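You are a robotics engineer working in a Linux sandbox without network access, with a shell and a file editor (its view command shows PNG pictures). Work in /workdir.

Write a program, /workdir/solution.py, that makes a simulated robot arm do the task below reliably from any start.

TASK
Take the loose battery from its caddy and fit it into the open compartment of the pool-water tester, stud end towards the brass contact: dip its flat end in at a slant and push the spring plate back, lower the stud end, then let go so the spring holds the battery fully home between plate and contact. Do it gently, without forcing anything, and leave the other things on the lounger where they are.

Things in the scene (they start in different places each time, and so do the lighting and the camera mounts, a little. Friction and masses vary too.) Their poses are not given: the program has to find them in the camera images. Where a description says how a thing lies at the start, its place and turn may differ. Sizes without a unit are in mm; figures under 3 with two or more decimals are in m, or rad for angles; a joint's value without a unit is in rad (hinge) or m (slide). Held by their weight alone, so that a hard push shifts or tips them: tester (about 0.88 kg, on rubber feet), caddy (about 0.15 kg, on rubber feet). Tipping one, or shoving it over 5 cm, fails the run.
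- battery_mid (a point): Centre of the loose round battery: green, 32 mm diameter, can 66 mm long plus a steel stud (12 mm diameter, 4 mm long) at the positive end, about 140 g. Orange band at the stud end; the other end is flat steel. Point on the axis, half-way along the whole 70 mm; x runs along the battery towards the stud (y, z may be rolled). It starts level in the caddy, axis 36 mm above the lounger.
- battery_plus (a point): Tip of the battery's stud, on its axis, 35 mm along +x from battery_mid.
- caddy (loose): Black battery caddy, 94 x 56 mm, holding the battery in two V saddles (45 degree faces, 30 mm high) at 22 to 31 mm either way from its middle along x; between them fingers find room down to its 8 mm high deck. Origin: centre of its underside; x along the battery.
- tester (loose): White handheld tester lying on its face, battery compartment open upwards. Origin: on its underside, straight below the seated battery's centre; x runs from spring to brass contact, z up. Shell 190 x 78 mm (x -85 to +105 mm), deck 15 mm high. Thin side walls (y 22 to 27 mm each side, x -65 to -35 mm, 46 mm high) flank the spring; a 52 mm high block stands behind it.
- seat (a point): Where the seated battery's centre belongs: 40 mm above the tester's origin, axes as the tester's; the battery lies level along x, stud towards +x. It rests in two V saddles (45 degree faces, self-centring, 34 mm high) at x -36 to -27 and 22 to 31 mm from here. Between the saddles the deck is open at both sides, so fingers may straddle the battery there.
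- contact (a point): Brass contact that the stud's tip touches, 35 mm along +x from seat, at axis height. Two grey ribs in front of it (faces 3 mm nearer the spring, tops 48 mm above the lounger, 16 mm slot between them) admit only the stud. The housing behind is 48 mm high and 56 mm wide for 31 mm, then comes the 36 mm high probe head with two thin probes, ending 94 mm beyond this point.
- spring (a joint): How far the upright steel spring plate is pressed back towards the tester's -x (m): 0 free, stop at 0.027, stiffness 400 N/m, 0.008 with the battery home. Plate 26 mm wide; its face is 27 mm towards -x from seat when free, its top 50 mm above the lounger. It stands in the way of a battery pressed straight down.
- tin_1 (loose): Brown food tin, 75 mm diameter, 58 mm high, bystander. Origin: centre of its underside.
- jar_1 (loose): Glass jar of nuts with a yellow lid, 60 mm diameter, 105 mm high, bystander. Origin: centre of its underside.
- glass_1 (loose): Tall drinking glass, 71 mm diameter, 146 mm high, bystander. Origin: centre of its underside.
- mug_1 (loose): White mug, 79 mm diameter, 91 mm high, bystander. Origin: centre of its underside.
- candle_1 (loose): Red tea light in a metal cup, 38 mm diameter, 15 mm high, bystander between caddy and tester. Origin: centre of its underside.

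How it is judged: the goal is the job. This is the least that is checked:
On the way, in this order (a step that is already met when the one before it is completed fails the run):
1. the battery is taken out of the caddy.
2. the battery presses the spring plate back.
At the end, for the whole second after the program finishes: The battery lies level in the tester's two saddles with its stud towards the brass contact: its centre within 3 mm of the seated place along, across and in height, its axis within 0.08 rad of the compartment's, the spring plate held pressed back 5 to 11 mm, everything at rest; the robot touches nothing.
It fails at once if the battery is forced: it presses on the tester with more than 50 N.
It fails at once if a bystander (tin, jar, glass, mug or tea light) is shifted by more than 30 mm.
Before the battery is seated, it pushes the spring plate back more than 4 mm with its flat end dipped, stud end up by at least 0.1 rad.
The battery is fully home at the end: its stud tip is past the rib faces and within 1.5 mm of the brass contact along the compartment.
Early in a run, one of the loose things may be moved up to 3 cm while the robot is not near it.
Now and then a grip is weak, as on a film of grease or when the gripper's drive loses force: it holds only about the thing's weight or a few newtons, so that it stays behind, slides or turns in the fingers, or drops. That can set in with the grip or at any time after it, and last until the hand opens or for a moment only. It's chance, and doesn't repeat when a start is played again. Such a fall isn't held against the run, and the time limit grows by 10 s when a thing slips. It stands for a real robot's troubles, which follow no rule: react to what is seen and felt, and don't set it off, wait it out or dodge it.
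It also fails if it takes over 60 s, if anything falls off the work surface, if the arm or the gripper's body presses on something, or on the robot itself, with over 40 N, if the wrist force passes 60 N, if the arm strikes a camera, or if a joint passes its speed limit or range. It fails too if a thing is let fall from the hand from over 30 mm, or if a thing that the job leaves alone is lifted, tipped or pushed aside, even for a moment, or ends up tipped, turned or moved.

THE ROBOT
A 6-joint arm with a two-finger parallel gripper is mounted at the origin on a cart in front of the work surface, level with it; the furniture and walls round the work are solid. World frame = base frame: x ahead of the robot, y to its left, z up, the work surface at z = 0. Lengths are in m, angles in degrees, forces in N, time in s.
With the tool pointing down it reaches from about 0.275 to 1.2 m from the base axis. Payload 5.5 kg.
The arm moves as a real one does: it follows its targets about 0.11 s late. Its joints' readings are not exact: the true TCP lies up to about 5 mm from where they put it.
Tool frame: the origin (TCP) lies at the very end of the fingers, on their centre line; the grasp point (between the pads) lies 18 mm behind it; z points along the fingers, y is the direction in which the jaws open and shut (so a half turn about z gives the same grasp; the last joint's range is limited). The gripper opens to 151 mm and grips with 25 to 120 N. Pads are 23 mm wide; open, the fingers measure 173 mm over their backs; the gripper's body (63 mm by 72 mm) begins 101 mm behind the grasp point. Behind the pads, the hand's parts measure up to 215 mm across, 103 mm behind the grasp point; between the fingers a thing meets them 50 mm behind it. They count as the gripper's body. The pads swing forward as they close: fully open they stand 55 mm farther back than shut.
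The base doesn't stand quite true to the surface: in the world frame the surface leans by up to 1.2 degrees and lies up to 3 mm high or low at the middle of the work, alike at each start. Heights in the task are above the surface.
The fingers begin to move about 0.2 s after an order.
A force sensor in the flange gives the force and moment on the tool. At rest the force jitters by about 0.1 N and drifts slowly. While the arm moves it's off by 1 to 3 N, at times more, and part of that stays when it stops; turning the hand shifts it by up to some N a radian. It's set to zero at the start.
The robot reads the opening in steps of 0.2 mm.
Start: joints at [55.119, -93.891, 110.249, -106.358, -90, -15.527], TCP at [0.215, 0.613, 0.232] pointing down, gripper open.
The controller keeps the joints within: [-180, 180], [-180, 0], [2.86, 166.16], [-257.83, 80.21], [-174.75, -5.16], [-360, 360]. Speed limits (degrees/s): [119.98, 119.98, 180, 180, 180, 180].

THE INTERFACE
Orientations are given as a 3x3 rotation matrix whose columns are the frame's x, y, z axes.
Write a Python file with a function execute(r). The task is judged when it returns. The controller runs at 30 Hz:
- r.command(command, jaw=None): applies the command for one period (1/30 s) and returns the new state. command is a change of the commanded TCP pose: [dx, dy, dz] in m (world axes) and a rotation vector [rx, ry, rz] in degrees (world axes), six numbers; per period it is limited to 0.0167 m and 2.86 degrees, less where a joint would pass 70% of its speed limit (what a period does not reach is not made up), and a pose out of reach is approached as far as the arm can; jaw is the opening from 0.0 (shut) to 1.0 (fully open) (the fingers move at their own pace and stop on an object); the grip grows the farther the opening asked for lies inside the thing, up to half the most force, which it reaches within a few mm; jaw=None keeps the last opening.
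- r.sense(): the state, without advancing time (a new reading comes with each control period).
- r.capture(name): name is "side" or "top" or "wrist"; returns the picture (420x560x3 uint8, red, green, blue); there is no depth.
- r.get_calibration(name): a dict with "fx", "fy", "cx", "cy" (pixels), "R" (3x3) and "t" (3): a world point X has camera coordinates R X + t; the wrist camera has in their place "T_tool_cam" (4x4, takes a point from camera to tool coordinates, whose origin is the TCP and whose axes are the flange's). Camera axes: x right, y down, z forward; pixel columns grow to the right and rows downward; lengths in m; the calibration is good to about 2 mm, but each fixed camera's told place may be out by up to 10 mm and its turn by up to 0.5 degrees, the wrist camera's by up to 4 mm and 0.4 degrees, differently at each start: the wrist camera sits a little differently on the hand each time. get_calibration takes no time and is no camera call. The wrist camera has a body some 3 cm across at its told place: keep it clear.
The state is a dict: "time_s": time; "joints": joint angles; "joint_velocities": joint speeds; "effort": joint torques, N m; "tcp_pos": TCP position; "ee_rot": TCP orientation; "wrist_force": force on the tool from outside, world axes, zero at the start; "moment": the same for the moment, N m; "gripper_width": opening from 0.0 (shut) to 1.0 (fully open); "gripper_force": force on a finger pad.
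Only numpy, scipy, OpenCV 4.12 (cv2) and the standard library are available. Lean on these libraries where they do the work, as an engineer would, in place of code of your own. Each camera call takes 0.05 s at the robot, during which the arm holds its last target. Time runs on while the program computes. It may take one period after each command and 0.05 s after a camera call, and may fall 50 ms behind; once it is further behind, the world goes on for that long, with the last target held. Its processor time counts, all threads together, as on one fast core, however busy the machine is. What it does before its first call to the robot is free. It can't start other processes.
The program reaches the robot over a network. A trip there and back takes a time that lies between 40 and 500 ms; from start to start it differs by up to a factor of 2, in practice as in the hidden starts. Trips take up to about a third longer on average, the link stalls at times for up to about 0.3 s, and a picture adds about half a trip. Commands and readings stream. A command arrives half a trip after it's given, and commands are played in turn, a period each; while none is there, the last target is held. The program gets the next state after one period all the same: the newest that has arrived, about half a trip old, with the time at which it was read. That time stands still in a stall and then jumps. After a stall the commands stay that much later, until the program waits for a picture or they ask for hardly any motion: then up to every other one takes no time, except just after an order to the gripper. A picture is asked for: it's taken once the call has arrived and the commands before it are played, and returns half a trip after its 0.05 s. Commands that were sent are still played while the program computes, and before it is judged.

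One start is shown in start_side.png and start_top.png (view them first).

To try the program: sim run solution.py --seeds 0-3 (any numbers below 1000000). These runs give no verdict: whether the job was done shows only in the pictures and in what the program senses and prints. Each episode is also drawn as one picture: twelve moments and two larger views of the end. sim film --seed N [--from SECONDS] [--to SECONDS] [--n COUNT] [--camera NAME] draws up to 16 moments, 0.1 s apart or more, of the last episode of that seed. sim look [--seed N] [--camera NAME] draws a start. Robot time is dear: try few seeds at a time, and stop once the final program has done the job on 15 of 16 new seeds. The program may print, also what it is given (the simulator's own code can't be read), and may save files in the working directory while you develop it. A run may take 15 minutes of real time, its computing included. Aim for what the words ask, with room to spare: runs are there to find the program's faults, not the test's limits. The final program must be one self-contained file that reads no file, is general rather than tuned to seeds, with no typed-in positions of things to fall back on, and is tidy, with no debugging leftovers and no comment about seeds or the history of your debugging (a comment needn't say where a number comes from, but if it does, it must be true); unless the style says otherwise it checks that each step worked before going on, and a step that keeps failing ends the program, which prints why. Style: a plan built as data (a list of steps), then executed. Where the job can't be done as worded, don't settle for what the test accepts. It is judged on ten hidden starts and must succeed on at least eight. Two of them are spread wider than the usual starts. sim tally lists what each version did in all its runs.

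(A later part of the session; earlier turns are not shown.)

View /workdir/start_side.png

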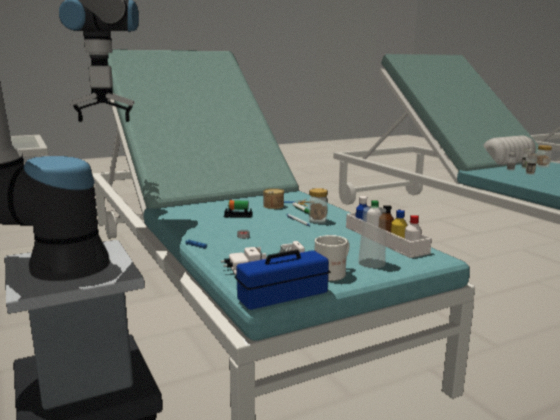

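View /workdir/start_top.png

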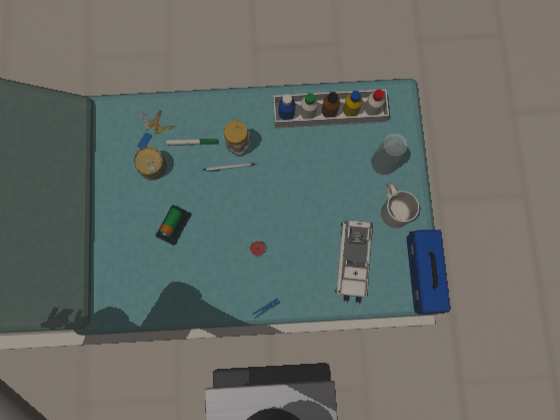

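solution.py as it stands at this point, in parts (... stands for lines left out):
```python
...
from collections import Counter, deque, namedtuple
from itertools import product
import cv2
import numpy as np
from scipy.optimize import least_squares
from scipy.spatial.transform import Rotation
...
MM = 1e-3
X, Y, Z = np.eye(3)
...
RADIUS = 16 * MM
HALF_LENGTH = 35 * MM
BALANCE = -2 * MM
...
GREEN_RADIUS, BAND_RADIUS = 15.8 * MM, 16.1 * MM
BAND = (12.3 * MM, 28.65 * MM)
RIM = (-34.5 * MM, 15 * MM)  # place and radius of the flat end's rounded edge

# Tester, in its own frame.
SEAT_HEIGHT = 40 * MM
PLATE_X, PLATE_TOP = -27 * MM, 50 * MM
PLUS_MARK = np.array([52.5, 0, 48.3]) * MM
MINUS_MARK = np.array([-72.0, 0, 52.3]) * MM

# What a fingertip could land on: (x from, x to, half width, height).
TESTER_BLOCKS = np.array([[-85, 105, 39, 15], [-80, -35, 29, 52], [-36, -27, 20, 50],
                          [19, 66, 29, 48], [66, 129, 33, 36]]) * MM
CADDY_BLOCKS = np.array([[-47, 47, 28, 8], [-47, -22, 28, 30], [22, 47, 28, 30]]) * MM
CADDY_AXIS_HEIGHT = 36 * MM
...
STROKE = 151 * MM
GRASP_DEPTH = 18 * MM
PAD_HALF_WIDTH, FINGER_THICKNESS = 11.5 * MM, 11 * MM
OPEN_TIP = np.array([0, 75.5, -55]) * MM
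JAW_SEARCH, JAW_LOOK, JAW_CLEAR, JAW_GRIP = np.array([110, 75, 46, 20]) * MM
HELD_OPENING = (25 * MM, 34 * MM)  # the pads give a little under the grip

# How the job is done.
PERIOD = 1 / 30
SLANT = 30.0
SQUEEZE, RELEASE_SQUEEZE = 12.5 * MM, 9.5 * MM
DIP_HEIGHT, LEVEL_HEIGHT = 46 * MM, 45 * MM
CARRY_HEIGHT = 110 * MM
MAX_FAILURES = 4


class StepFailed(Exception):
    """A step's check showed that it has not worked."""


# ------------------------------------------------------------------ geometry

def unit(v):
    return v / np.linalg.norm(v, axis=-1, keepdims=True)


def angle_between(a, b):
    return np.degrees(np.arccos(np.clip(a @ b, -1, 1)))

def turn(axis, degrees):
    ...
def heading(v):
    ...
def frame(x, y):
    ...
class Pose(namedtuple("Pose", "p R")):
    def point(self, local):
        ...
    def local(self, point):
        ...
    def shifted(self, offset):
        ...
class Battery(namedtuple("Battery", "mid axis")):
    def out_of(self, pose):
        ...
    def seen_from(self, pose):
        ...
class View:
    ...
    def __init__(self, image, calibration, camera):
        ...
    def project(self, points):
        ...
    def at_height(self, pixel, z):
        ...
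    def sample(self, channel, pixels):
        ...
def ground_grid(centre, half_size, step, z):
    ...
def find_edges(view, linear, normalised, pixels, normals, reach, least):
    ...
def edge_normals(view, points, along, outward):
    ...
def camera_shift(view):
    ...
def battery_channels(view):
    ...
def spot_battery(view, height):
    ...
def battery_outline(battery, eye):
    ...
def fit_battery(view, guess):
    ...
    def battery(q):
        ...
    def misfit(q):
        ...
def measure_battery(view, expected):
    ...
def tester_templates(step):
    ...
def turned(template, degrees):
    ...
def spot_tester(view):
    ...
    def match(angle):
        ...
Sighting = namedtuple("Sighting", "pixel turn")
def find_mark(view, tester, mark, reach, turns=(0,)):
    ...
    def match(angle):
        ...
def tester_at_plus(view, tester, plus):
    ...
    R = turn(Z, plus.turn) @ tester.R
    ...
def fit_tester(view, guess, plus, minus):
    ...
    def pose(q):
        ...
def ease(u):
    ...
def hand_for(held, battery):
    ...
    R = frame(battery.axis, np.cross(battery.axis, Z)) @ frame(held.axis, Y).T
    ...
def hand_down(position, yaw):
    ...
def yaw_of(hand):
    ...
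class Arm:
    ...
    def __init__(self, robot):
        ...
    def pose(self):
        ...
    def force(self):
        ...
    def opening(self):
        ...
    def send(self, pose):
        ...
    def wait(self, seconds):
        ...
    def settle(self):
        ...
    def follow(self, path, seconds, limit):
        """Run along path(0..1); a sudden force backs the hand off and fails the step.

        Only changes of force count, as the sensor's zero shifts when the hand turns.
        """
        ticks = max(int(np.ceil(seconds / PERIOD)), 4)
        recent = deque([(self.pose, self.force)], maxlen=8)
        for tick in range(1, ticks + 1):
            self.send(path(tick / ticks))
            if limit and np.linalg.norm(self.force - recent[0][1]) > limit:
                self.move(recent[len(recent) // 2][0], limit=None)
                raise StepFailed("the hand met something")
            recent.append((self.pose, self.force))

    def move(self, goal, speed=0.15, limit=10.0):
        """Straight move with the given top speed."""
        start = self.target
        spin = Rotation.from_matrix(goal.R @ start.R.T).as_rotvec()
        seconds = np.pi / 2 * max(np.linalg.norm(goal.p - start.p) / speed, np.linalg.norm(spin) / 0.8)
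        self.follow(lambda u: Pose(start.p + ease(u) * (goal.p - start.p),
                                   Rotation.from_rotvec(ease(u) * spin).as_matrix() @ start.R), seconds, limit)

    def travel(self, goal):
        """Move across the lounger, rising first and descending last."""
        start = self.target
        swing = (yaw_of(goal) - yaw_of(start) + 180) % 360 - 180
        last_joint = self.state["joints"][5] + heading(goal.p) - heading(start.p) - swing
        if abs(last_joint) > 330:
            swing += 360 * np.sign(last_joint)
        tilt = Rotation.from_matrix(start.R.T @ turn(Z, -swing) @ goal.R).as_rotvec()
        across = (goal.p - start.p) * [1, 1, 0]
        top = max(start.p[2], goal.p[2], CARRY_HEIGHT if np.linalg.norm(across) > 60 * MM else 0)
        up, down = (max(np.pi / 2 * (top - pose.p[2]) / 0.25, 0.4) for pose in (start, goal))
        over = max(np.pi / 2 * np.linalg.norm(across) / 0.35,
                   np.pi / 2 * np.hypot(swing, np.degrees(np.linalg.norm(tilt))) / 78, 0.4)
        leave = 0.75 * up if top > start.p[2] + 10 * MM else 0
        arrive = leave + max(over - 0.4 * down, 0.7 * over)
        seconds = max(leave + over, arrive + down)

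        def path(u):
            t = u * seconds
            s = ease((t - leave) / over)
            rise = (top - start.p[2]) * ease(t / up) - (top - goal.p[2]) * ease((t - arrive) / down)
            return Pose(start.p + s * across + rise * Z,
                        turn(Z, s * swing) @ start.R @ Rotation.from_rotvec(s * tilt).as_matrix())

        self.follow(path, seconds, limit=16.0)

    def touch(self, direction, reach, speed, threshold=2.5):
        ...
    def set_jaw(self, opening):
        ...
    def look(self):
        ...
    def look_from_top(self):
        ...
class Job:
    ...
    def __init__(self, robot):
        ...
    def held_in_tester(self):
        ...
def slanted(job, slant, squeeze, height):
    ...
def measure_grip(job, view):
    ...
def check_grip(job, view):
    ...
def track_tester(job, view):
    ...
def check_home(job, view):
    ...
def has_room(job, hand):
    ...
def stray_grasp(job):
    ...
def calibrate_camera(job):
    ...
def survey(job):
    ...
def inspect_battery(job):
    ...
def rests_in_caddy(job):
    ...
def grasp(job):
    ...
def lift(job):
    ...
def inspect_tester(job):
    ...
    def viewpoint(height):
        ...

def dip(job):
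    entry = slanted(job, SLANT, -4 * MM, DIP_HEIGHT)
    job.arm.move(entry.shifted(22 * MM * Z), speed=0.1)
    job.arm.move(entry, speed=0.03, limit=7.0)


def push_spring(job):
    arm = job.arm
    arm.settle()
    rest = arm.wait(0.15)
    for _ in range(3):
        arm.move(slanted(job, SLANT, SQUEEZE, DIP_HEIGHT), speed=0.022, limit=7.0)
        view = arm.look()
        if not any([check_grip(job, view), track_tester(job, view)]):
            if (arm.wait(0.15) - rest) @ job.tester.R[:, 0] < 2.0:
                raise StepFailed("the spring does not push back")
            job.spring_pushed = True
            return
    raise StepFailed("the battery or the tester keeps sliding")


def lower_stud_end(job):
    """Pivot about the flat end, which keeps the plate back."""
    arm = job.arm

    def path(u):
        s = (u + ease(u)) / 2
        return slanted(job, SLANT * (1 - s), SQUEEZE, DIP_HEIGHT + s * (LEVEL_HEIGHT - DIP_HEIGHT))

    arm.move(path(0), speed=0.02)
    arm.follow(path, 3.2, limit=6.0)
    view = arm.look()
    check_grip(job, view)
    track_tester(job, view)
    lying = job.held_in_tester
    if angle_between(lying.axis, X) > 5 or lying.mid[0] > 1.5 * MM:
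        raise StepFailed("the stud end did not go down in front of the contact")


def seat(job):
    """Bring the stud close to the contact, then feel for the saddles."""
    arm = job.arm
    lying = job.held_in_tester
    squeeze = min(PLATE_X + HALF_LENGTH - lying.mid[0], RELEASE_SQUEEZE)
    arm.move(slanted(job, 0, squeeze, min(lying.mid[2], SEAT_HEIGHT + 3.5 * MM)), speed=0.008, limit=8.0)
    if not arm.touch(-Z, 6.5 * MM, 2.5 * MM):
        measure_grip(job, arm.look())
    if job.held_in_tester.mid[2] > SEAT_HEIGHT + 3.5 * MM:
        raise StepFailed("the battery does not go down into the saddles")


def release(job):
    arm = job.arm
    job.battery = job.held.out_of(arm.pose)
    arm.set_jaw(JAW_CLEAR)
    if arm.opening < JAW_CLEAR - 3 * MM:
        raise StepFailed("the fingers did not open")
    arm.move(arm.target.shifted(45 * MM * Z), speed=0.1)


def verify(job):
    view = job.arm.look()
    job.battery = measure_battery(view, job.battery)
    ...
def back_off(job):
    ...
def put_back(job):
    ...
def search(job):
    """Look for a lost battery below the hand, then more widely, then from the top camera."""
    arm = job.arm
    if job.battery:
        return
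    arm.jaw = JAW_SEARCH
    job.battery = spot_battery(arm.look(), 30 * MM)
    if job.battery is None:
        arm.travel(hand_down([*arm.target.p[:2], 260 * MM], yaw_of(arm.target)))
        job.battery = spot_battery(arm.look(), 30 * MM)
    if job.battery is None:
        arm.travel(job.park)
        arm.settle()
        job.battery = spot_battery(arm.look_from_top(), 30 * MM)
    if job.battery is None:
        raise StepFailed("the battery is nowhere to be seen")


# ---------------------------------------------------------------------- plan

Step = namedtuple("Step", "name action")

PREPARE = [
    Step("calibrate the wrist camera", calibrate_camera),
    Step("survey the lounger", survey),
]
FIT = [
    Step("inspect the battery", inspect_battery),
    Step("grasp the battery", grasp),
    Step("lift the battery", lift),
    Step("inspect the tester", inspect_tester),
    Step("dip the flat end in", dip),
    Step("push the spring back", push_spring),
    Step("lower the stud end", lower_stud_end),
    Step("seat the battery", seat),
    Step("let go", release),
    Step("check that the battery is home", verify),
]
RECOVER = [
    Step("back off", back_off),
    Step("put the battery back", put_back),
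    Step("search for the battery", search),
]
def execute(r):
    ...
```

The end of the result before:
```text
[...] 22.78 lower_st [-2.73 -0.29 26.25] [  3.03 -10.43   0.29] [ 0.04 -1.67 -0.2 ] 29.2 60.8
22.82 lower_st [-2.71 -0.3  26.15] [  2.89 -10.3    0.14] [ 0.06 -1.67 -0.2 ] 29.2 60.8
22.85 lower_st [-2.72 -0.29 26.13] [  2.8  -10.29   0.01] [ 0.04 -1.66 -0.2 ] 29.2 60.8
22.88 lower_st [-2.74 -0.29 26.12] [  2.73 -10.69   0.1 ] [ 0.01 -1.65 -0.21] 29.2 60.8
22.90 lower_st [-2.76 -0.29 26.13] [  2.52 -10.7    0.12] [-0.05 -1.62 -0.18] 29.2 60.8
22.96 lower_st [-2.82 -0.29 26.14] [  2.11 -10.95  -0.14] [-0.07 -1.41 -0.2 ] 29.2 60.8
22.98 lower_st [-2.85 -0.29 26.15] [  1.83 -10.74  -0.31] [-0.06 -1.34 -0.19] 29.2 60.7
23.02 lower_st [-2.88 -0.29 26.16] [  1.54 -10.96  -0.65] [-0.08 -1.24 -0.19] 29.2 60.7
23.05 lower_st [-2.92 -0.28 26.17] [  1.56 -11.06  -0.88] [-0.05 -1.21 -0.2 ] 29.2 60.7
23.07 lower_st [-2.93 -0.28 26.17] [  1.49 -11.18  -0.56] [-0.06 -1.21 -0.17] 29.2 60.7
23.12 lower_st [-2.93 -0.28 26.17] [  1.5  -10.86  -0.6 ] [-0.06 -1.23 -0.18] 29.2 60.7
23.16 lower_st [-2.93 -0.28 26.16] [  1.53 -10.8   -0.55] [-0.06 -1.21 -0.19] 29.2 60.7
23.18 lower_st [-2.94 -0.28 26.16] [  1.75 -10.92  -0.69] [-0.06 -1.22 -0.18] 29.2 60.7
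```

```bash
cd /workdir; cat > ed.py <<'E'
s=open('solution.py').read()
def sub(a,b):
    global s
    assert s.count(a)==1,a
    s=s.replace(a,b)
def cut(a,b,new):
    global s
    i=s.index(a); j=s.index(b,i) if b else len(s); s=s[:i]+new+s[j:]
def save(): open('solution.py','w').write(s)
E
python3 - <<'E'
from ed import *
sub("[52.5, 0, 48.3]","[52.5, 0, 47.6]"); sub("[-72.0, 0, 52.3]","[-71.5, 0, 51.6]")
cut("SLANT = 30.0","CARRY_HEIGHT",'''SLANT, PAUSE_SLANT = 30.0, 19.0
DIP_HEIGHT, LEVEL_HEIGHT = 48 * MM, 45 * MM
# The plate goes back little more than it must, as the spring's force can slide the tester.
SQUEEZE, RELEASE_SQUEEZE = 10.4 * MM, 9.3 * MM
''')
cut("def push_spring","def seat",'''def push_spring(job):
    arm = job.arm
    arm.settle()
    rest = arm.wait(0.15)
    arm.move(slanted(job, SLANT, SQUEEZE, DIP_HEIGHT), speed=0.022, limit=7.0)
    arm.settle()
    if (arm.wait(0.15) - rest) @ job.tester.R[:, 0] < 1.2:
        raise StepFailed("the spring does not push back")
    job.spring_pushed = True


def aim_stud_end(job, squeeze=SQUEEZE):
    """Pause with the stud end just above the ribs, and make up for any sliding so far."""
    for _ in range(3):
        job.arm.move(slanted(job, PAUSE_SLANT, squeeze, DIP_HEIGHT), speed=0.015, limit=7.0)
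        view = job.arm.look()
        if not any([check_grip(job, view), track_tester(job, view)]):
            return
    raise StepFailed("the battery or the tester keeps sliding")


def lower_stud_end(job):
    """Pivot about the flat end; a stud end that lands on the ribs is raised and aimed again."""
    arm = job.arm
    for retry in range(3):
        squeeze = SQUEEZE + 0.8 * MM * retry
        if retry:
            arm.move(arm.target.shifted(4 * MM * Z), speed=0.02, limit=None)
            aim_stud_end(job, squeeze)

        def path(u):
            s = (u + ease(u)) / 2
            return slanted(job, PAUSE_SLANT * (1 - s), squeeze - 0.4 * MM * s,
                           DIP_HEIGHT + s * (LEVEL_HEIGHT - DIP_HEIGHT))

        arm.move(path(0), speed=0.008)
        try:
            arm.follow(path, 2.8, limit=5.0)
            break
        except Blocked:
            continue
    else:
        raise StepFailed("the stud end keeps landing on the ribs")
    view = arm.look()
    check_grip(job, view)
    track_tester(job, view)
    lying = job.held_in_tester
    if angle_between(lying.axis, X) > 5 or lying.mid[0] > 1.5 * MM:
        raise StepFailed("the stud end did not go down in front of the contact")


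''')
sub('''not worked."""
''','''not worked."""


class Blocked(StepFailed):
    """A motion met an unexpected force."""
''')
sub('raise StepFailed("the hand met something")','raise Blocked("the hand met something")')
sub('''    Step("lower the stud''','''    Step("aim the stud end", aim_stud_end),
    Step("lower the stud''')
sub("np.linalg.norm(spin) / 0.8)","np.linalg.norm(spin) / min(15 * speed, 0.8))")
save()
E
cat solution.py harness.py > dev.py; sim run dev.py --seeds 1-6 | grep -v -e calibrate -e survey -e drawn
```

```text
seed 1: ran (31.12 s, 0.27 s of it while the program computed)
  peaks (forces smoothed over 0.04 s; joint_speed as a share of its limit): {'wrist_N': 10.32, 'joint_speed': 0.43}
  printed:
      5.5 inspect_battery  inT [121.  396.2  35.9] [-48.9  -1.1] F [-4.3 -5.6  0.4] T [525. 231.   0.] -162.0
      7.7 grasp            held [  2.4  -0.  -17.6] [ 0. -0.] w 29.2 g 60 inT [121.2 395.9  35.5] [-48.9  -1.1] F [-2.4 -7.8  8.3] T [525. 231.   0.] -162.0
      8.8 lift             held [  2.7  -0.1 -18.2] [-0.1 -0.2] w 29.2 g 61 inT [121.4 395.6  66.1] [-48.9  -0.9] F [-3.9 -5.6 -1.5] T [525. 231.   0.] -162.0
     12.8 inspect_tester   held [  2.9  -0.1 -18.7] [-0.  -0.4] w 29.2 g 61 inT [-23.9  -2.6 100.1] [-0.1 28.7] F [ -3.5 -11.1  -2.9] T [558.  207.4   0. ] -161.9
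     14.6 dip              held [  2.9  -0.1 -18.7] [-0.  -0.4] w 29.2 g 61 inT [ 8.5  0.  65.5] [ 0.  28.6] F [ -3.6 -10.9  -3.3] T [558.  207.4   0. ] -161.9
     17.3 push_spring      held [  2.9  -0.1 -18.7] [-0.  -0.4] w 29.2 g 61 inT [-5.9  0.  65.5] [ 0.  28.6] F [ 1.1 -9.9 -1.7] T [558.  207.4   0. ] -161.9
     20.2 aim_stud_end     held [  2.7  -0.  -18.3] [-0.   0.1] w 29.2 g 61 inT [-3.9  0.2 59. ] [ 0.  18.2] F [ 1.  -9.9  0. ] T [557.7 207.5   0. ] -161.9
     24.6 lower_stud_end   held [  2.7  -0.  -18.3] [0.1 0.2] w 29.2 g 61 inT [-2.2  0.2 44.9] [-0.1 -0.2] F [  2.  -10.7  -0.3] T [557.5 207.7   0. ] -161.9
     28.1 seat             held [  2.7  -0.  -18.3] [0.1 0.2] w 29.2 g 61 inT [-1.3 -0.  40.1] [-0.  0.] F [ 3.2 -8.7  4.8] T [557.5 207.7   0. ] -161.9
     29.3 release          inT [-1.   0.1 39.5] [-0.  0.] F [ -0.9 -10.4   0.4] T [557.5 207.7   0. ] -161.9
     29.8 verify           inT [-0.5  0.2 39. ] [-0.3 -0.8] F [ -1.7 -10.7  -0.1] T [557.6 207.6   0. ] -161.9
    The battery is home.
    d/r_02ba.pkl
seed 2: ran (29.45 s, 0.13 s of it while the program computed)
  peaks (forces smoothed over 0.04 s; joint_speed as a share of its limit): {'wrist_N': 12.1, 'joint_speed': 0.59}
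  printed:
      3.9 inspect_battery  inT [ 104.9 -293.2   34.7] [-57.1  -0.4] F [-0.1  0.1  0.4] T [546. -90.   0.] 164.0
      6.0 grasp            held [  1.9  -0.2 -17.6] [0. 0.] w 29.2 g 59 inT [ 105.1 -293.2   34.4] [-57.1  -0.4] F [ 4.6  2.3 10.8] T [546. -90.   0.] 164.0
      7.1 lift             held [  2.1  -0.1 -17.7] [0. 0.] w 29.0 g 61 inT [ 105.  -293.4   64.4] [-57.1  -0.4] F [-0.3  0.2 -1.6] T [546. -90.   0.] 164.0
     11.2 inspect_tester   held [  2.2  -0.  -17.8] [ 0.1 -0. ] w 29.0 g 61 inT [-23.2  -0.4  99.7] [ 0.5 29. ] F [ 1.1 -2.1 -1.3] T [556.  -86.2   1.1] 163.4
     12.9 dip              held [  2.2  -0.  -17.8] [ 0.1 -0. ] w 29.0 g 61 inT [ 8.5  0.  65.5] [-0.  28.6] F [ 1.4 -2.4 -1.8] T [556.  -86.2   1.1] 163.4
     15.6 push_spring      held [  2.2  -0.  -17.8] [ 0.1 -0. ] w 29.0 g 61 inT [-5.9 -0.  65.5] [-0.  28.6] F [ 5.4 -1.9  0.3] T [556.  -86.2   1.1] 163.4
     18.4 aim_stud_end     held [  2.4  -0.1 -18.2] [0.1 0.1] w 29.0 g 61 inT [-3.8 -0.  59.8] [ 0.  18.6] F [ 5.5 -1.7  1.2] T [555.7 -86.2   1.1] 163.4
     22.8 lower_stud_end   held [  2.1  -0.  -17.8] [-0.   0.5] w 29.0 g 61 inT [-2.2  0.  44.6] [ 0.1 -0.4] F [ 5.3 -2.2 -0.2] T [555.8 -86.2   1.1] 163.4
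     26.2 seat             held [  2.1  -0.  -17.8] [-0.   0.5] w 29.0 g 61 inT [-1.3 -0.  40.1] [0. 0.] F [ 7.7 -1.3  6.2] T [555.8 -86.2   1.1] 163.4
     27.4 release          inT [-0.9  0.1 39.6] [-0.  0.] F [ 2.7 -2.3 -0.4] T [555.8 -86.2   1.1] 163.4
     28.1 verify           inT [-0.3  0.2 38.9] [-0.1 -0.4] F [ 1.8 -2.4 -0.2] T [555.7 -86.1   1.1] 163.4
    The battery is home.
    d/r_4108.pkl
seed 3: ran (31.07 s, 0.18 s of it while the program computed)
  peaks (forces smoothed over 0.04 s; joint_speed as a share of its limit): {'wrist_N': 12.6, 'joint_speed': 0.43}
  printed:
      5.3 inspect_battery  inT [ 72.6 232.9  37.2] [-57.2   0.2] F [ 0.5 -0.2 -0.5] T [528. 117.   0.] -176.0
      7.3 grasp            held [  2.2  -0.3 -17.6] [ 0. -0.] w 29.0 g 59 inT [ 72.9 232.7  36.9] [-57.2   0.2] F [ 3.8 -3.3 10.4] T [528. 117.   0.] -176.0
      8.5 lift             held [  2.6  -0.1 -17.4] [-0.   0.1] w 29.0 g 61 inT [ 72.6 232.2  66.6] [-57.2   0.1] F [ 0.5 -0.1 -2.5] T [528. 117.   0.] -176.0
     12.9 inspect_tester   held [  1.9  -0.1 -16.3] [0.1 1.1] w 29.0 g 61 inT [-24.6  -1.3 100.3] [ 0.6 28.6] F [ 2.7  0.7 -1.3] T [553.4 112.4  -0.1] -176.7
     14.6 dip              held [  1.9  -0.1 -16.3] [0.1 1.1] w 29.0 g 61 inT [ 8.5  0.  65.5] [-0.  28.6] F [ 3.   0.7 -1.4] T [553.4 112.4  -0.1] -176.7
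     17.4 push_spring      held [  1.9  -0.1 -16.3] [0.1 1.1] w 29.0 g 61 inT [-5.9 -0.  65.5] [-0.  28.6] F [6.8 1.4 0.7] T [553.4 112.4  -0.1] -176.7
     20.3 aim_stud_end     held [  2.2  -0.1 -16.8] [0.  1.1] w 29.0 g 61 inT [-3.6  0.4 60. ] [ 0.1 18.7] F [6.7 1.2 1.1] T [553.4 112.9  -0.1] -176.7
     24.7 lower_stud_end   held [  2.6  -0.1 -17.4] [-0.   0.6] w 29.0 g 61 inT [-1.8  0.3 45.6] [0.  0.4] F [ 6.5  0.5 -1.4] T [553.2 113.1  -0.1] -176.7
     27.8 seat             held [  2.6  -0.1 -17.4] [-0.   0.6] w 29.0 g 62 inT [-1.1 -0.  41.4] [ 0. -0.] F [9.3 2.7 6.8] T [553.2 113.1  -0.1] -176.7
     29.0 release          inT [-0.8  0.2 40.9] [-0.  0.] F [ 2.8  0.7 -0.2] T [553.2 113.1  -0.1] -176.7
     29.6 verify           inT [ 0.3  0.2 40.9] [-0.3 -0.1] F [ 2.7  0.7 -0.5] T [553.6 112.8  -0.1] -176.7
    The battery is home.
    d/r_fdf8.pkl
seed 4: ran (29.04 s, 0.08 s of it while the program computed)
  peaks (forces smoothed over 0.04 s; joint_speed as a share of its limit): {'wrist_N': 12.13, 'joint_speed': 0.49}
  printed:
      4.5 inspect_battery  inT [  41.3 -125.4   32.8] [-48.6  -2.1] F [-2.4  0.8  0.3] T [498. -54.   0.] 162.0
      6.5 grasp            held [  2.1  -0.2 -17.7] [ 0. -0.] w 29.4 g 59 inT [  41.5 -125.3   32.5] [-48.6  -2.1] F [ 2.6  1.9 11. ] T [498. -54.   0.] 162.0
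      7.5 lift             held [  3.3  -0.  -20.2] [-0.1 -1.2] w 29.2 g 60 inT [  42.1 -126.5   64.9] [-48.6  -0.9] F [-2.5  0.5 -2. ] T [498. -54.   0.] 162.0
     11.0 inspect_tester   held [  2.9  -0.  -19.3] [-0.  -0.6] w 29.2 g 61 inT [-24.1   1.3 100. ] [-1.3 28.7] F [-7.  -1.  -3.7] T [528.5 -69.2   0.1] 163.5
     12.8 dip              held [  2.9  -0.  -19.3] [-0.  -0.6] w 29.2 g 61 inT [ 8.5 -0.  65.5] [-0.  28.6] F [-7.2 -1.  -3.6] T [528.5 -69.2   0.1] 163.5
     15.5 push_spring      held [  2.9  -0.  -19.3] [-0.  -0.6] w 29.2 g 61 inT [-5.9  0.  65.5] [-0.  28.6] F [-3.2 -0.1 -2.1] T [528.5 -69.2   0.1] 163.5
     18.3 aim_stud_end     held [  3.3  -0.  -20.1] [-0.  -0.9] w 29.2 g 61 inT [-3.5  0.4 60.3] [-0. 19.] F [-3.2 -0.5 -0.1] T [528.5 -68.8   0.1] 163.5
     22.8 lower_stud_end   held [  3.2  -0.  -20.1] [-0.  -0.8] w 29.2 g 61 inT [-2.   0.2 44.9] [-0.  -0.1] F [-2.6 -1.1 -0.5] T [528.6 -68.6   0.1] 163.5
     26.0 seat             held [  3.2  -0.  -20.1] [-0.  -0.8] w 29.2 g 61 inT [-1.3  0.  41. ] [-0. -0.] F [-1.5  1.5  4.5] T [528.6 -68.6   0.1] 163.5
     27.2 release          inT [-1.   0.2 40.4] [-0.  0.] F [-5.8 -1.9 -0.1] T [528.6 -68.6   0.1] 163.5
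     27.7 verify           inT [-0.2  0.3 40. ] [-0.4 -0.8] F [-6.4 -0.8 -0.2] T [528.6 -68.8   0.1] 163.5
    The battery is home.
    d/r_c015.pkl
seed 5: ran (30.55 s, 0.09 s of it while the program computed)
  peaks (forces smoothed over 0.04 s; joint_speed as a share of its limit): {'wrist_N': 12.61, 'joint_speed': 0.39}
  printed:
      5.1 inspect_battery  inT [-43.  172.4  36. ] [-51.2  -0.4] F [1.2 1.7 0. ] T [474. 132.   0.] 170.0
      7.2 grasp            held [  2.2  -0.2 -17.7] [ 0. -0.] w 29.2 g 59 inT [-42.8 172.4  35.6] [-51.2  -0.4] F [ 6.2  0.  11.3] T [474. 132.   0.] 170.0
      8.4 lift             held [  2.4  -0.1 -17.7] [0.  0.2] w 29.0 g 61 inT [-42.8 172.1  65.6] [-51.2  -0.6] F [ 1.2  1.5 -1.8] T [474. 132.   0.] 170.0
     12.2 inspect_tester   held [  1.8  -0.  -12.6] [0.1 2.6] w 28.3 g 66 inT [-27.2   2.3 102.2] [-1.  28.9] F [-3.5  5.4 -0.7] T [453.2 143.9  -1.5] 171.2
     14.0 dip              held [  1.8  -0.  -12.6] [0.1 2.6] w 28.3 g 66 inT [ 8.5  0.  65.5] [ 0.  28.6] F [-3.3  5.4 -0.6] T [453.2 143.9  -1.5] 171.2
     16.7 push_spring      held [  1.8  -0.  -12.6] [0.1 2.6] w 28.3 g 66 inT [-5.9  0.  65.5] [ 0.  28.6] F [0.6 5.1 0.7] T [453.2 143.9  -1.5] 171.2
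     19.6 aim_stud_end     held [  1.9  -0.1 -12.7] [0.1 2.6] w 28.3 g 66 inT [-3.5  0.3 59.6] [ 0.  18.7] F [1.7 5.1 2.2] T [453.3 144.1  -1.5] 171.2
     24.0 lower_stud_end   held [  2.   -0.  -12.8] [0.1 2.4] w 28.3 g 66 inT [-1.8  0.2 45.1] [-0.   0.2] F [ 4.2  5.  -0.3] T [453.5 144.3  -1.5] 171.2
     27.3 seat             held [  2.   -0.  -12.8] [0.1 2.4] w 28.3 g 67 inT [-1.2  0.  40.5] [0. 0.] F [7.4 6.7 7.5] T [453.5 144.3  -1.5] 171.2
     28.5 release          inT [-0.8  0.1 40. ] [0. 0.] F [ 1.   5.2 -0.3] T [453.5 144.3  -1.5] 171.2
     29.2 verify           inT [-0.2  0.1 39.9] [-0.2 -0.6] F [ 1.   5.5 -0.2] T [453.5 144.1  -1.5] 171.2
    The battery is home.
    d/r_3eb7.pkl
seed 6: ran (29.43 s, 0.13 s of it while the program computed)
  peaks (forces smoothed over 0.04 s; joint_speed as a share of its limit): {'wrist_N': 9.81, 'joint_speed': 0.45}
  printed:
      4.5 inspect_battery  inT [ -34.9 -274.4   35.3] [-36.1  -0.6] F [5.7 1.8 0.4] T [504. -84.   0.] 176.0
      6.6 grasp            held [  2.2  -0.2 -17.6] [ 0. -0.] w 29.2 g 60 inT [ -34.6 -274.3   35. ] [-36.2  -0.6] F [9.  1.7 8.7] T [504. -84.   0.] 176.0
      7.9 lift             held [  2.4  -0.  -17.5] [-0.1  0.4] w 29.0 g 61 inT [ -34.6 -274.6   64.8] [-36.1  -1. ] F [ 5.4  1.4 -1.1] T [504. -84.   0.] 176.0
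     11.6 inspect_tester   held [  2.5  -0.  -17.7] [-0.1  0.3] w 29.0 g 61 inT [-23.6  -0.8  99.3] [ 0.7 28.7] F [7.1 4.9 2.3] T [529.9 -86.6   0.9] 175.2
     13.3 dip              held [  2.5  -0.  -17.7] [-0.1  0.3] w 29.0 g 61 inT [ 8.5  0.  65.5] [-0.  28.6] F [6.9 5.2 1.7] T [529.9 -86.6   0.9] 175.2
     16.2 push_spring      held [  2.5  -0.  -17.7] [-0.1  0.3] w 29.0 g 61 inT [-5.9  0.  65.5] [-0.  28.6] F [11.1  5.5  3.8] T [529.9 -86.6   0.9] 175.2
     19.1 aim_stud_end     held [  2.5  -0.  -17.6] [-0.1  0.5] w 29.0 g 61 inT [-3.9  0.4 59.3] [ 0.  18.4] F [11.2  5.1  3.2] T [529.6 -86.2   0.9] 175.2
     23.5 lower_stud_end   held [  2.3  -0.  -17.4] [-0.1  0.8] w 29.0 g 61 inT [-2.3  0.2 44.8] [-0.  -0.3] F [10.9  4.6 -0.4] T [529.5 -86.    0.9] 175.2
     26.0 seat             held [  2.3  -0.  -17.4] [-0.1  0.8] w 29.0 g 61 inT [-1.3 -0.  40.1] [-0.  0.] F [11.5  6.9  4.2] T [529.5 -86.    0.9] 175.2
     27.3 release          inT [-1.1  0.2 39.6] [-0.  0.] F [7.  4.7 0.8] T [529.5 -86.    0.9] 175.2
     28.0 verify           inT [-0.2  0.2 39.2] [-0.2 -0.7] F [ 7.1  4.3 -0.1] T [529.9 -86.2   0.9] 175.2
    The battery is home.
    d/r_c64b.pkl
6 run
```

```bash
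cd /workdir; cat > fault.py <<'E'
def FAULT(s,c,jaw):
    st=s.__dict__.setdefault('f',{'on':None})
    if st['on'] is None and s.step==STEP and s.tick>=TICK: st['on']=0
    if st['on'] is not None and st['on']<DUR:
        st['on']+=1
        if jaw>0.25: st['on']=DUR
        else: jaw=W/151
    return c,jaw
E
cat > rf.sh <<'E'
# seed step tick duration width
(cat solution.py; echo "STEP,TICK,DUR,W='$2',$3,$4,$5"; cat fault.py; sed 's/>58.5/>59.5/' harness.py) > dev.py
sim run dev.py --seeds $1 | grep -v -e calibrate -e survey -e printed| cut -c1-190
E
bash rf.sh 2 inspect_tester 40 12 36; bash rf.sh 4 dip 15 12 36; bash rf.sh 6 push_spring 5 9999 31.8; ls pics | tail -8
```

```bash
cd /workdir; cp $(ls -t pics/film_*_5.png | head -1) m2.png
```

View /workdir/m2.png

```text
seed 2: ran (51.33 s, 0.12 s of it while the program computed)
  peaks (forces smoothed over 0.04 s; joint_speed as a share of its limit): {'wrist_N': 18.22, 'joint_speed': 0.59}
      3.9 inspect_battery  inT [ 104.9 -293.2   34.7] [-57.1  -0.4] F [-0.2  0.3  0.6] T [546. -90.   0.] 164.0
      6.0 grasp            held [  1.9  -0.2 -17.6] [0. 0.] w 29.2 g 59 inT [ 105.1 -293.1   34.3] [-57.1  -0.4] F [ 4.5  2.2 10.9] T [546. -90.   0.] 164.0
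      7.1 lift             held [  2.1  -0.  -17.6] [-0.  0.] w 29.0 g 61 inT [ 104.9 -293.3   64.3] [-57.1  -0.5] F [-0.2 -0.  -1.6] T [546. -90.   0.] 164.0
      9.2 inspect_tester  
    9.2 s: could not inspect the tester: the battery has left the fingers
      9.9 back_off        
      9.9 put_back        
     10.1 search           inT [  6.7 -71.   30. ] [-24.   0.] F [ 1.4 -2.5 -0.2] T [546. -90.   0.] 164.0
     12.5 inspect_battery  inT [  8.4 -73.7  13.6] [-24.3  -1.6] F [ 0.7 -2.   0. ] T [546. -90.   0.] 164.0
     16.0 grasp            held [-7.2 -0.4 -1.4] [ 0.  -0.1] w 27.7 g 60 inT [  9.2 -73.7  12.9] [-24.3  -1.5] F [ 3.2 -3.1 11.8] T [546. -90.   0.] 164.0
     17.2 lift             held [-8.  -0.  -1.7] [ 0.1 -0.1] w 27.7 g 61 inT [  8.3 -73.7  43.2] [-24.4  -1.4] F [ 1.1 -1.8 -1.8] T [546. -90.   0.] 164.0
    17.2 s: could not lift the battery: the battery sits badly in the fingers
     18.0 back_off         held [-8.  -0.  -1.7] [ 0.1 -0.1] w 27.7 g 61 inT [  8.3 -73.7  77.9] [-24.4  -1.4] F [ 1.2 -2.5 -1. ] T [546. -90.   0.] 164.0
     24.2 put_back         inT [ 104.6 -293.3   33.2] [-57.1  -0.4] F [-0.1 -0.   0.5] T [546. -90.   0.] 164.0
     24.2 search           inT [ 104.6 -293.3   33.2] [-57.1  -0.4] F [-0.1 -0.   0.5] T [546. -90.   0.] 164.0
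     25.5 inspect_battery  inT [ 104.3 -293.9   34.5] [-57.1  -0.5] F [ 0.1 -0.  -0.3] T [546. -90.   0.] 164.0
     27.6 grasp            held [  1.9  -0.2 -17.6] [0. 0.] w 29.2 g 59 inT [ 104.5 -293.8   34.1] [-57.1  -0.5] F [ 4.3  2.3 10.2] T [546. -90.   0.] 164.0
     28.7 lift             held [  2.1  -0.1 -17.8] [ 0.1 -0. ] w 29.2 g 61 inT [ 104.3 -294.    64.3] [-57.1  -0.5] F [-0.4  0.2 -1.7] T [546. -90.   0.] 164.0
     33.0 inspect_tester   held [  2.4  -0.1 -18.3] [ 0.  -0.3] w 29.0 g 61 inT [-23.1  -0.4  99.5] [ 0.6 29. ] F [ 1.5 -2.7 -1.4] T [555.9 -86.3   1.3] 163.4
     34.7 dip              held [  2.4  -0.1 -18.3] [ 0.  -0.3] w 29.0 g 61 inT [ 8.5  0.  65.5] [-0.  28.6] F [ 1.6 -2.4 -1.6] T [555.9 -86.3   1.3] 163.4
     37.5 push_spring      held [  2.4  -0.1 -18.3] [ 0.  -0.3] w 29.0 g 61 inT [-5.9  0.  65.5] [-0.  28.6] F [ 5.6 -2.   0.1] T [555.9 -86.3   1.3] 163.4
     40.3 aim_stud_end     held [  2.4  -0.1 -18.3] [0. 0.] w 29.0 g 61 inT [-3.8  0.1 59.4] [ 0.  18.4] F [ 5.4 -1.5  1.1] T [555.7 -86.2   1.3] 163.4
     44.7 lower_stud_end   held [  2.2  -0.1 -17.9] [0.  0.5] w 29.0 g 61 inT [-2.4  0.  44.6] [ 0.  -0.5] F [ 5.5 -2.5 -0.1] T [555.6 -86.2   1.3] 163.4
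     48.3 seat             held [  2.2  -0.1 -17.9] [0.  0.5] w 29.2 g 61 inT [-1.3  0.  39.8] [ 0. -0.] F [ 8.2 -1.8  6.5] T [555.6 -86.2   1.3] 163.4
     49.5 release          inT [-0.9  0.  39.3] [-0.  0.] F [ 1.7 -2.1 -0.8] T [555.6 -86.2   1.3] 163.4
     49.9 verify           inT [-0.4  0.2 38.5] [-0.1 -0.5] F [ 1.9 -2.6 -0.6] T [555.6 -86.1   1.3] 163.4
    The battery is home.
    d/r_4108.pkl
seed 2 drawn, picture: /workdir/pics/film_40_2.png
1 run
seed 4: stopped at 12.42 s: the force at the wrist passed 60 N (12.42 s, 0.09 s of it while the program computed)
  peaks (forces smoothed over 0.04 s; joint_speed as a share of its limit): {'wrist_N': 61.3, 'joint_speed': 0.49}
      4.5 inspect_battery  inT [  41.3 -125.4   32.8] [-48.6  -2.1] F [-2.4  0.8  0.3] T [498. -54.   0.] 162.0
      6.4 grasp            held [  2.1  -0.2 -17.7] [ 0. -0.] w 29.4 g 59 inT [  41.5 -125.3   32.5] [-48.6  -2.1] F [ 2.6  1.7 11.1] T [498. -54.   0.] 162.0
      7.5 lift             held [  3.3  -0.1 -20.1] [-0.1 -1.2] w 29.2 g 60 inT [  42.1 -126.5   64.8] [-48.6  -1. ] F [-2.7  0.3 -2.1] T [498. -54.   0.] 162.0
     11.0 inspect_tester   held [  2.7  -0.  -19. ] [-0.1 -0.5] w 29.2 g 61 inT [-24.1   1.2  99.5] [-1.2 28.6] F [-7.  -0.8 -3.8] T [528.5 -69.2   0.2] 163.5
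     12.3 dip             
    12.3 s: could not dip the flat end in: the battery has left the fingers
     12.3 back_off        
seed 4 drawn, picture: /workdir/pics/film_41_4.png
1 run
seed 6: ran (31.07 s, 0.07 s of it while the program computed)
  peaks (forces smoothed over 0.04 s; joint_speed as a share of its limit): {'wrist_N': 9.77, 'joint_speed': 0.44}
      4.5 inspect_battery  inT [ -34.9 -274.4   35.2] [-36.1  -0.7] F [5.8 1.7 0.2] T [504. -84.   0.] 176.0
      6.6 grasp            held [  2.2  -0.2 -17.6] [ 0. -0.] w 29.2 g 60 inT [ -34.7 -274.3   34.8] [-36.1  -0.7] F [9.  1.7 8.7] T [504. -84.   0.] 176.0
      7.8 lift             held [  2.5  -0.  -17.7] [-0.1  0.2] w 29.0 g 61 inT [ -34.6 -274.6   64.9] [-36.1  -0.9] F [ 5.4  1.6 -1.3] T [504. -84.   0.] 176.0
     11.6 inspect_tester   held [  2.5  -0.  -17.8] [-0.1  0.3] w 29.0 g 61 inT [-23.4  -0.8  99.3] [ 0.7 28.6] F [7.1 4.8 2.4] T [529.8 -86.6   0.8] 175.2
     13.3 dip              held [  2.5  -0.  -17.8] [-0.1  0.3] w 29.0 g 61 inT [ 8.5 -0.  65.5] [-0.  28.6] F [7.1 5.1 1.9] T [529.8 -86.6   0.8] 175.2
     16.2 push_spring      held [  2.5  -0.  -17.8] [-0.1  0.3] w 31.9 g 3 inT [-5.9  0.  65.5] [-0.  28.6] F [11.2  5.3  3.8] T [529.8 -86.6   0.8] 175.2
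     19.1 aim_stud_end     held [  2.6  -0.  -18.5] [0.  0.7] w 31.9 g 3 inT [-4.   0.5 60.1] [-0.1 18.3] F [11.2  5.1  2.9] T [529.6 -86.2   0.8] 175.2
     23.5 lower_stud_end   held [  3.   -0.  -17.8] [-0.1  4.6] w 31.9 g 3 inT [-1.7  0.2 44.3] [ 0.1 -4. ] F [10.9  4.5 -0.4] T [529.5 -86.    0.8] 175.2
     27.8 seat             held [  3.   -0.  -17.8] [-0.1  4.6] w 31.9 g 4 inT [-1.1 -0.  39.8] [ 0. -0.] F [11.8  6.1  5.7] T [529.5 -86.    0.8] 175.2
     29.1 release          inT [-0.9  0.1 39.3] [-0.  0.] F [ 6.9  3.9 -0.3] T [529.5 -86.    0.8] 175.2
     29.7 verify           inT [-0.1 -0.  39.7] [-0.2 -0.3] F [7.2 4.5 0.2] T [529.5 -86.4   0.8] 175.2
    The battery is home.
    d/r_c64b.pkl
seed 6 drawn, picture: /workdir/pics/film_42_6.png
1 run
film_42_6.png
look_1.png
look_2.png
look_3.png
look_4.png
look_5.png
look_6.png
look_7.png
```

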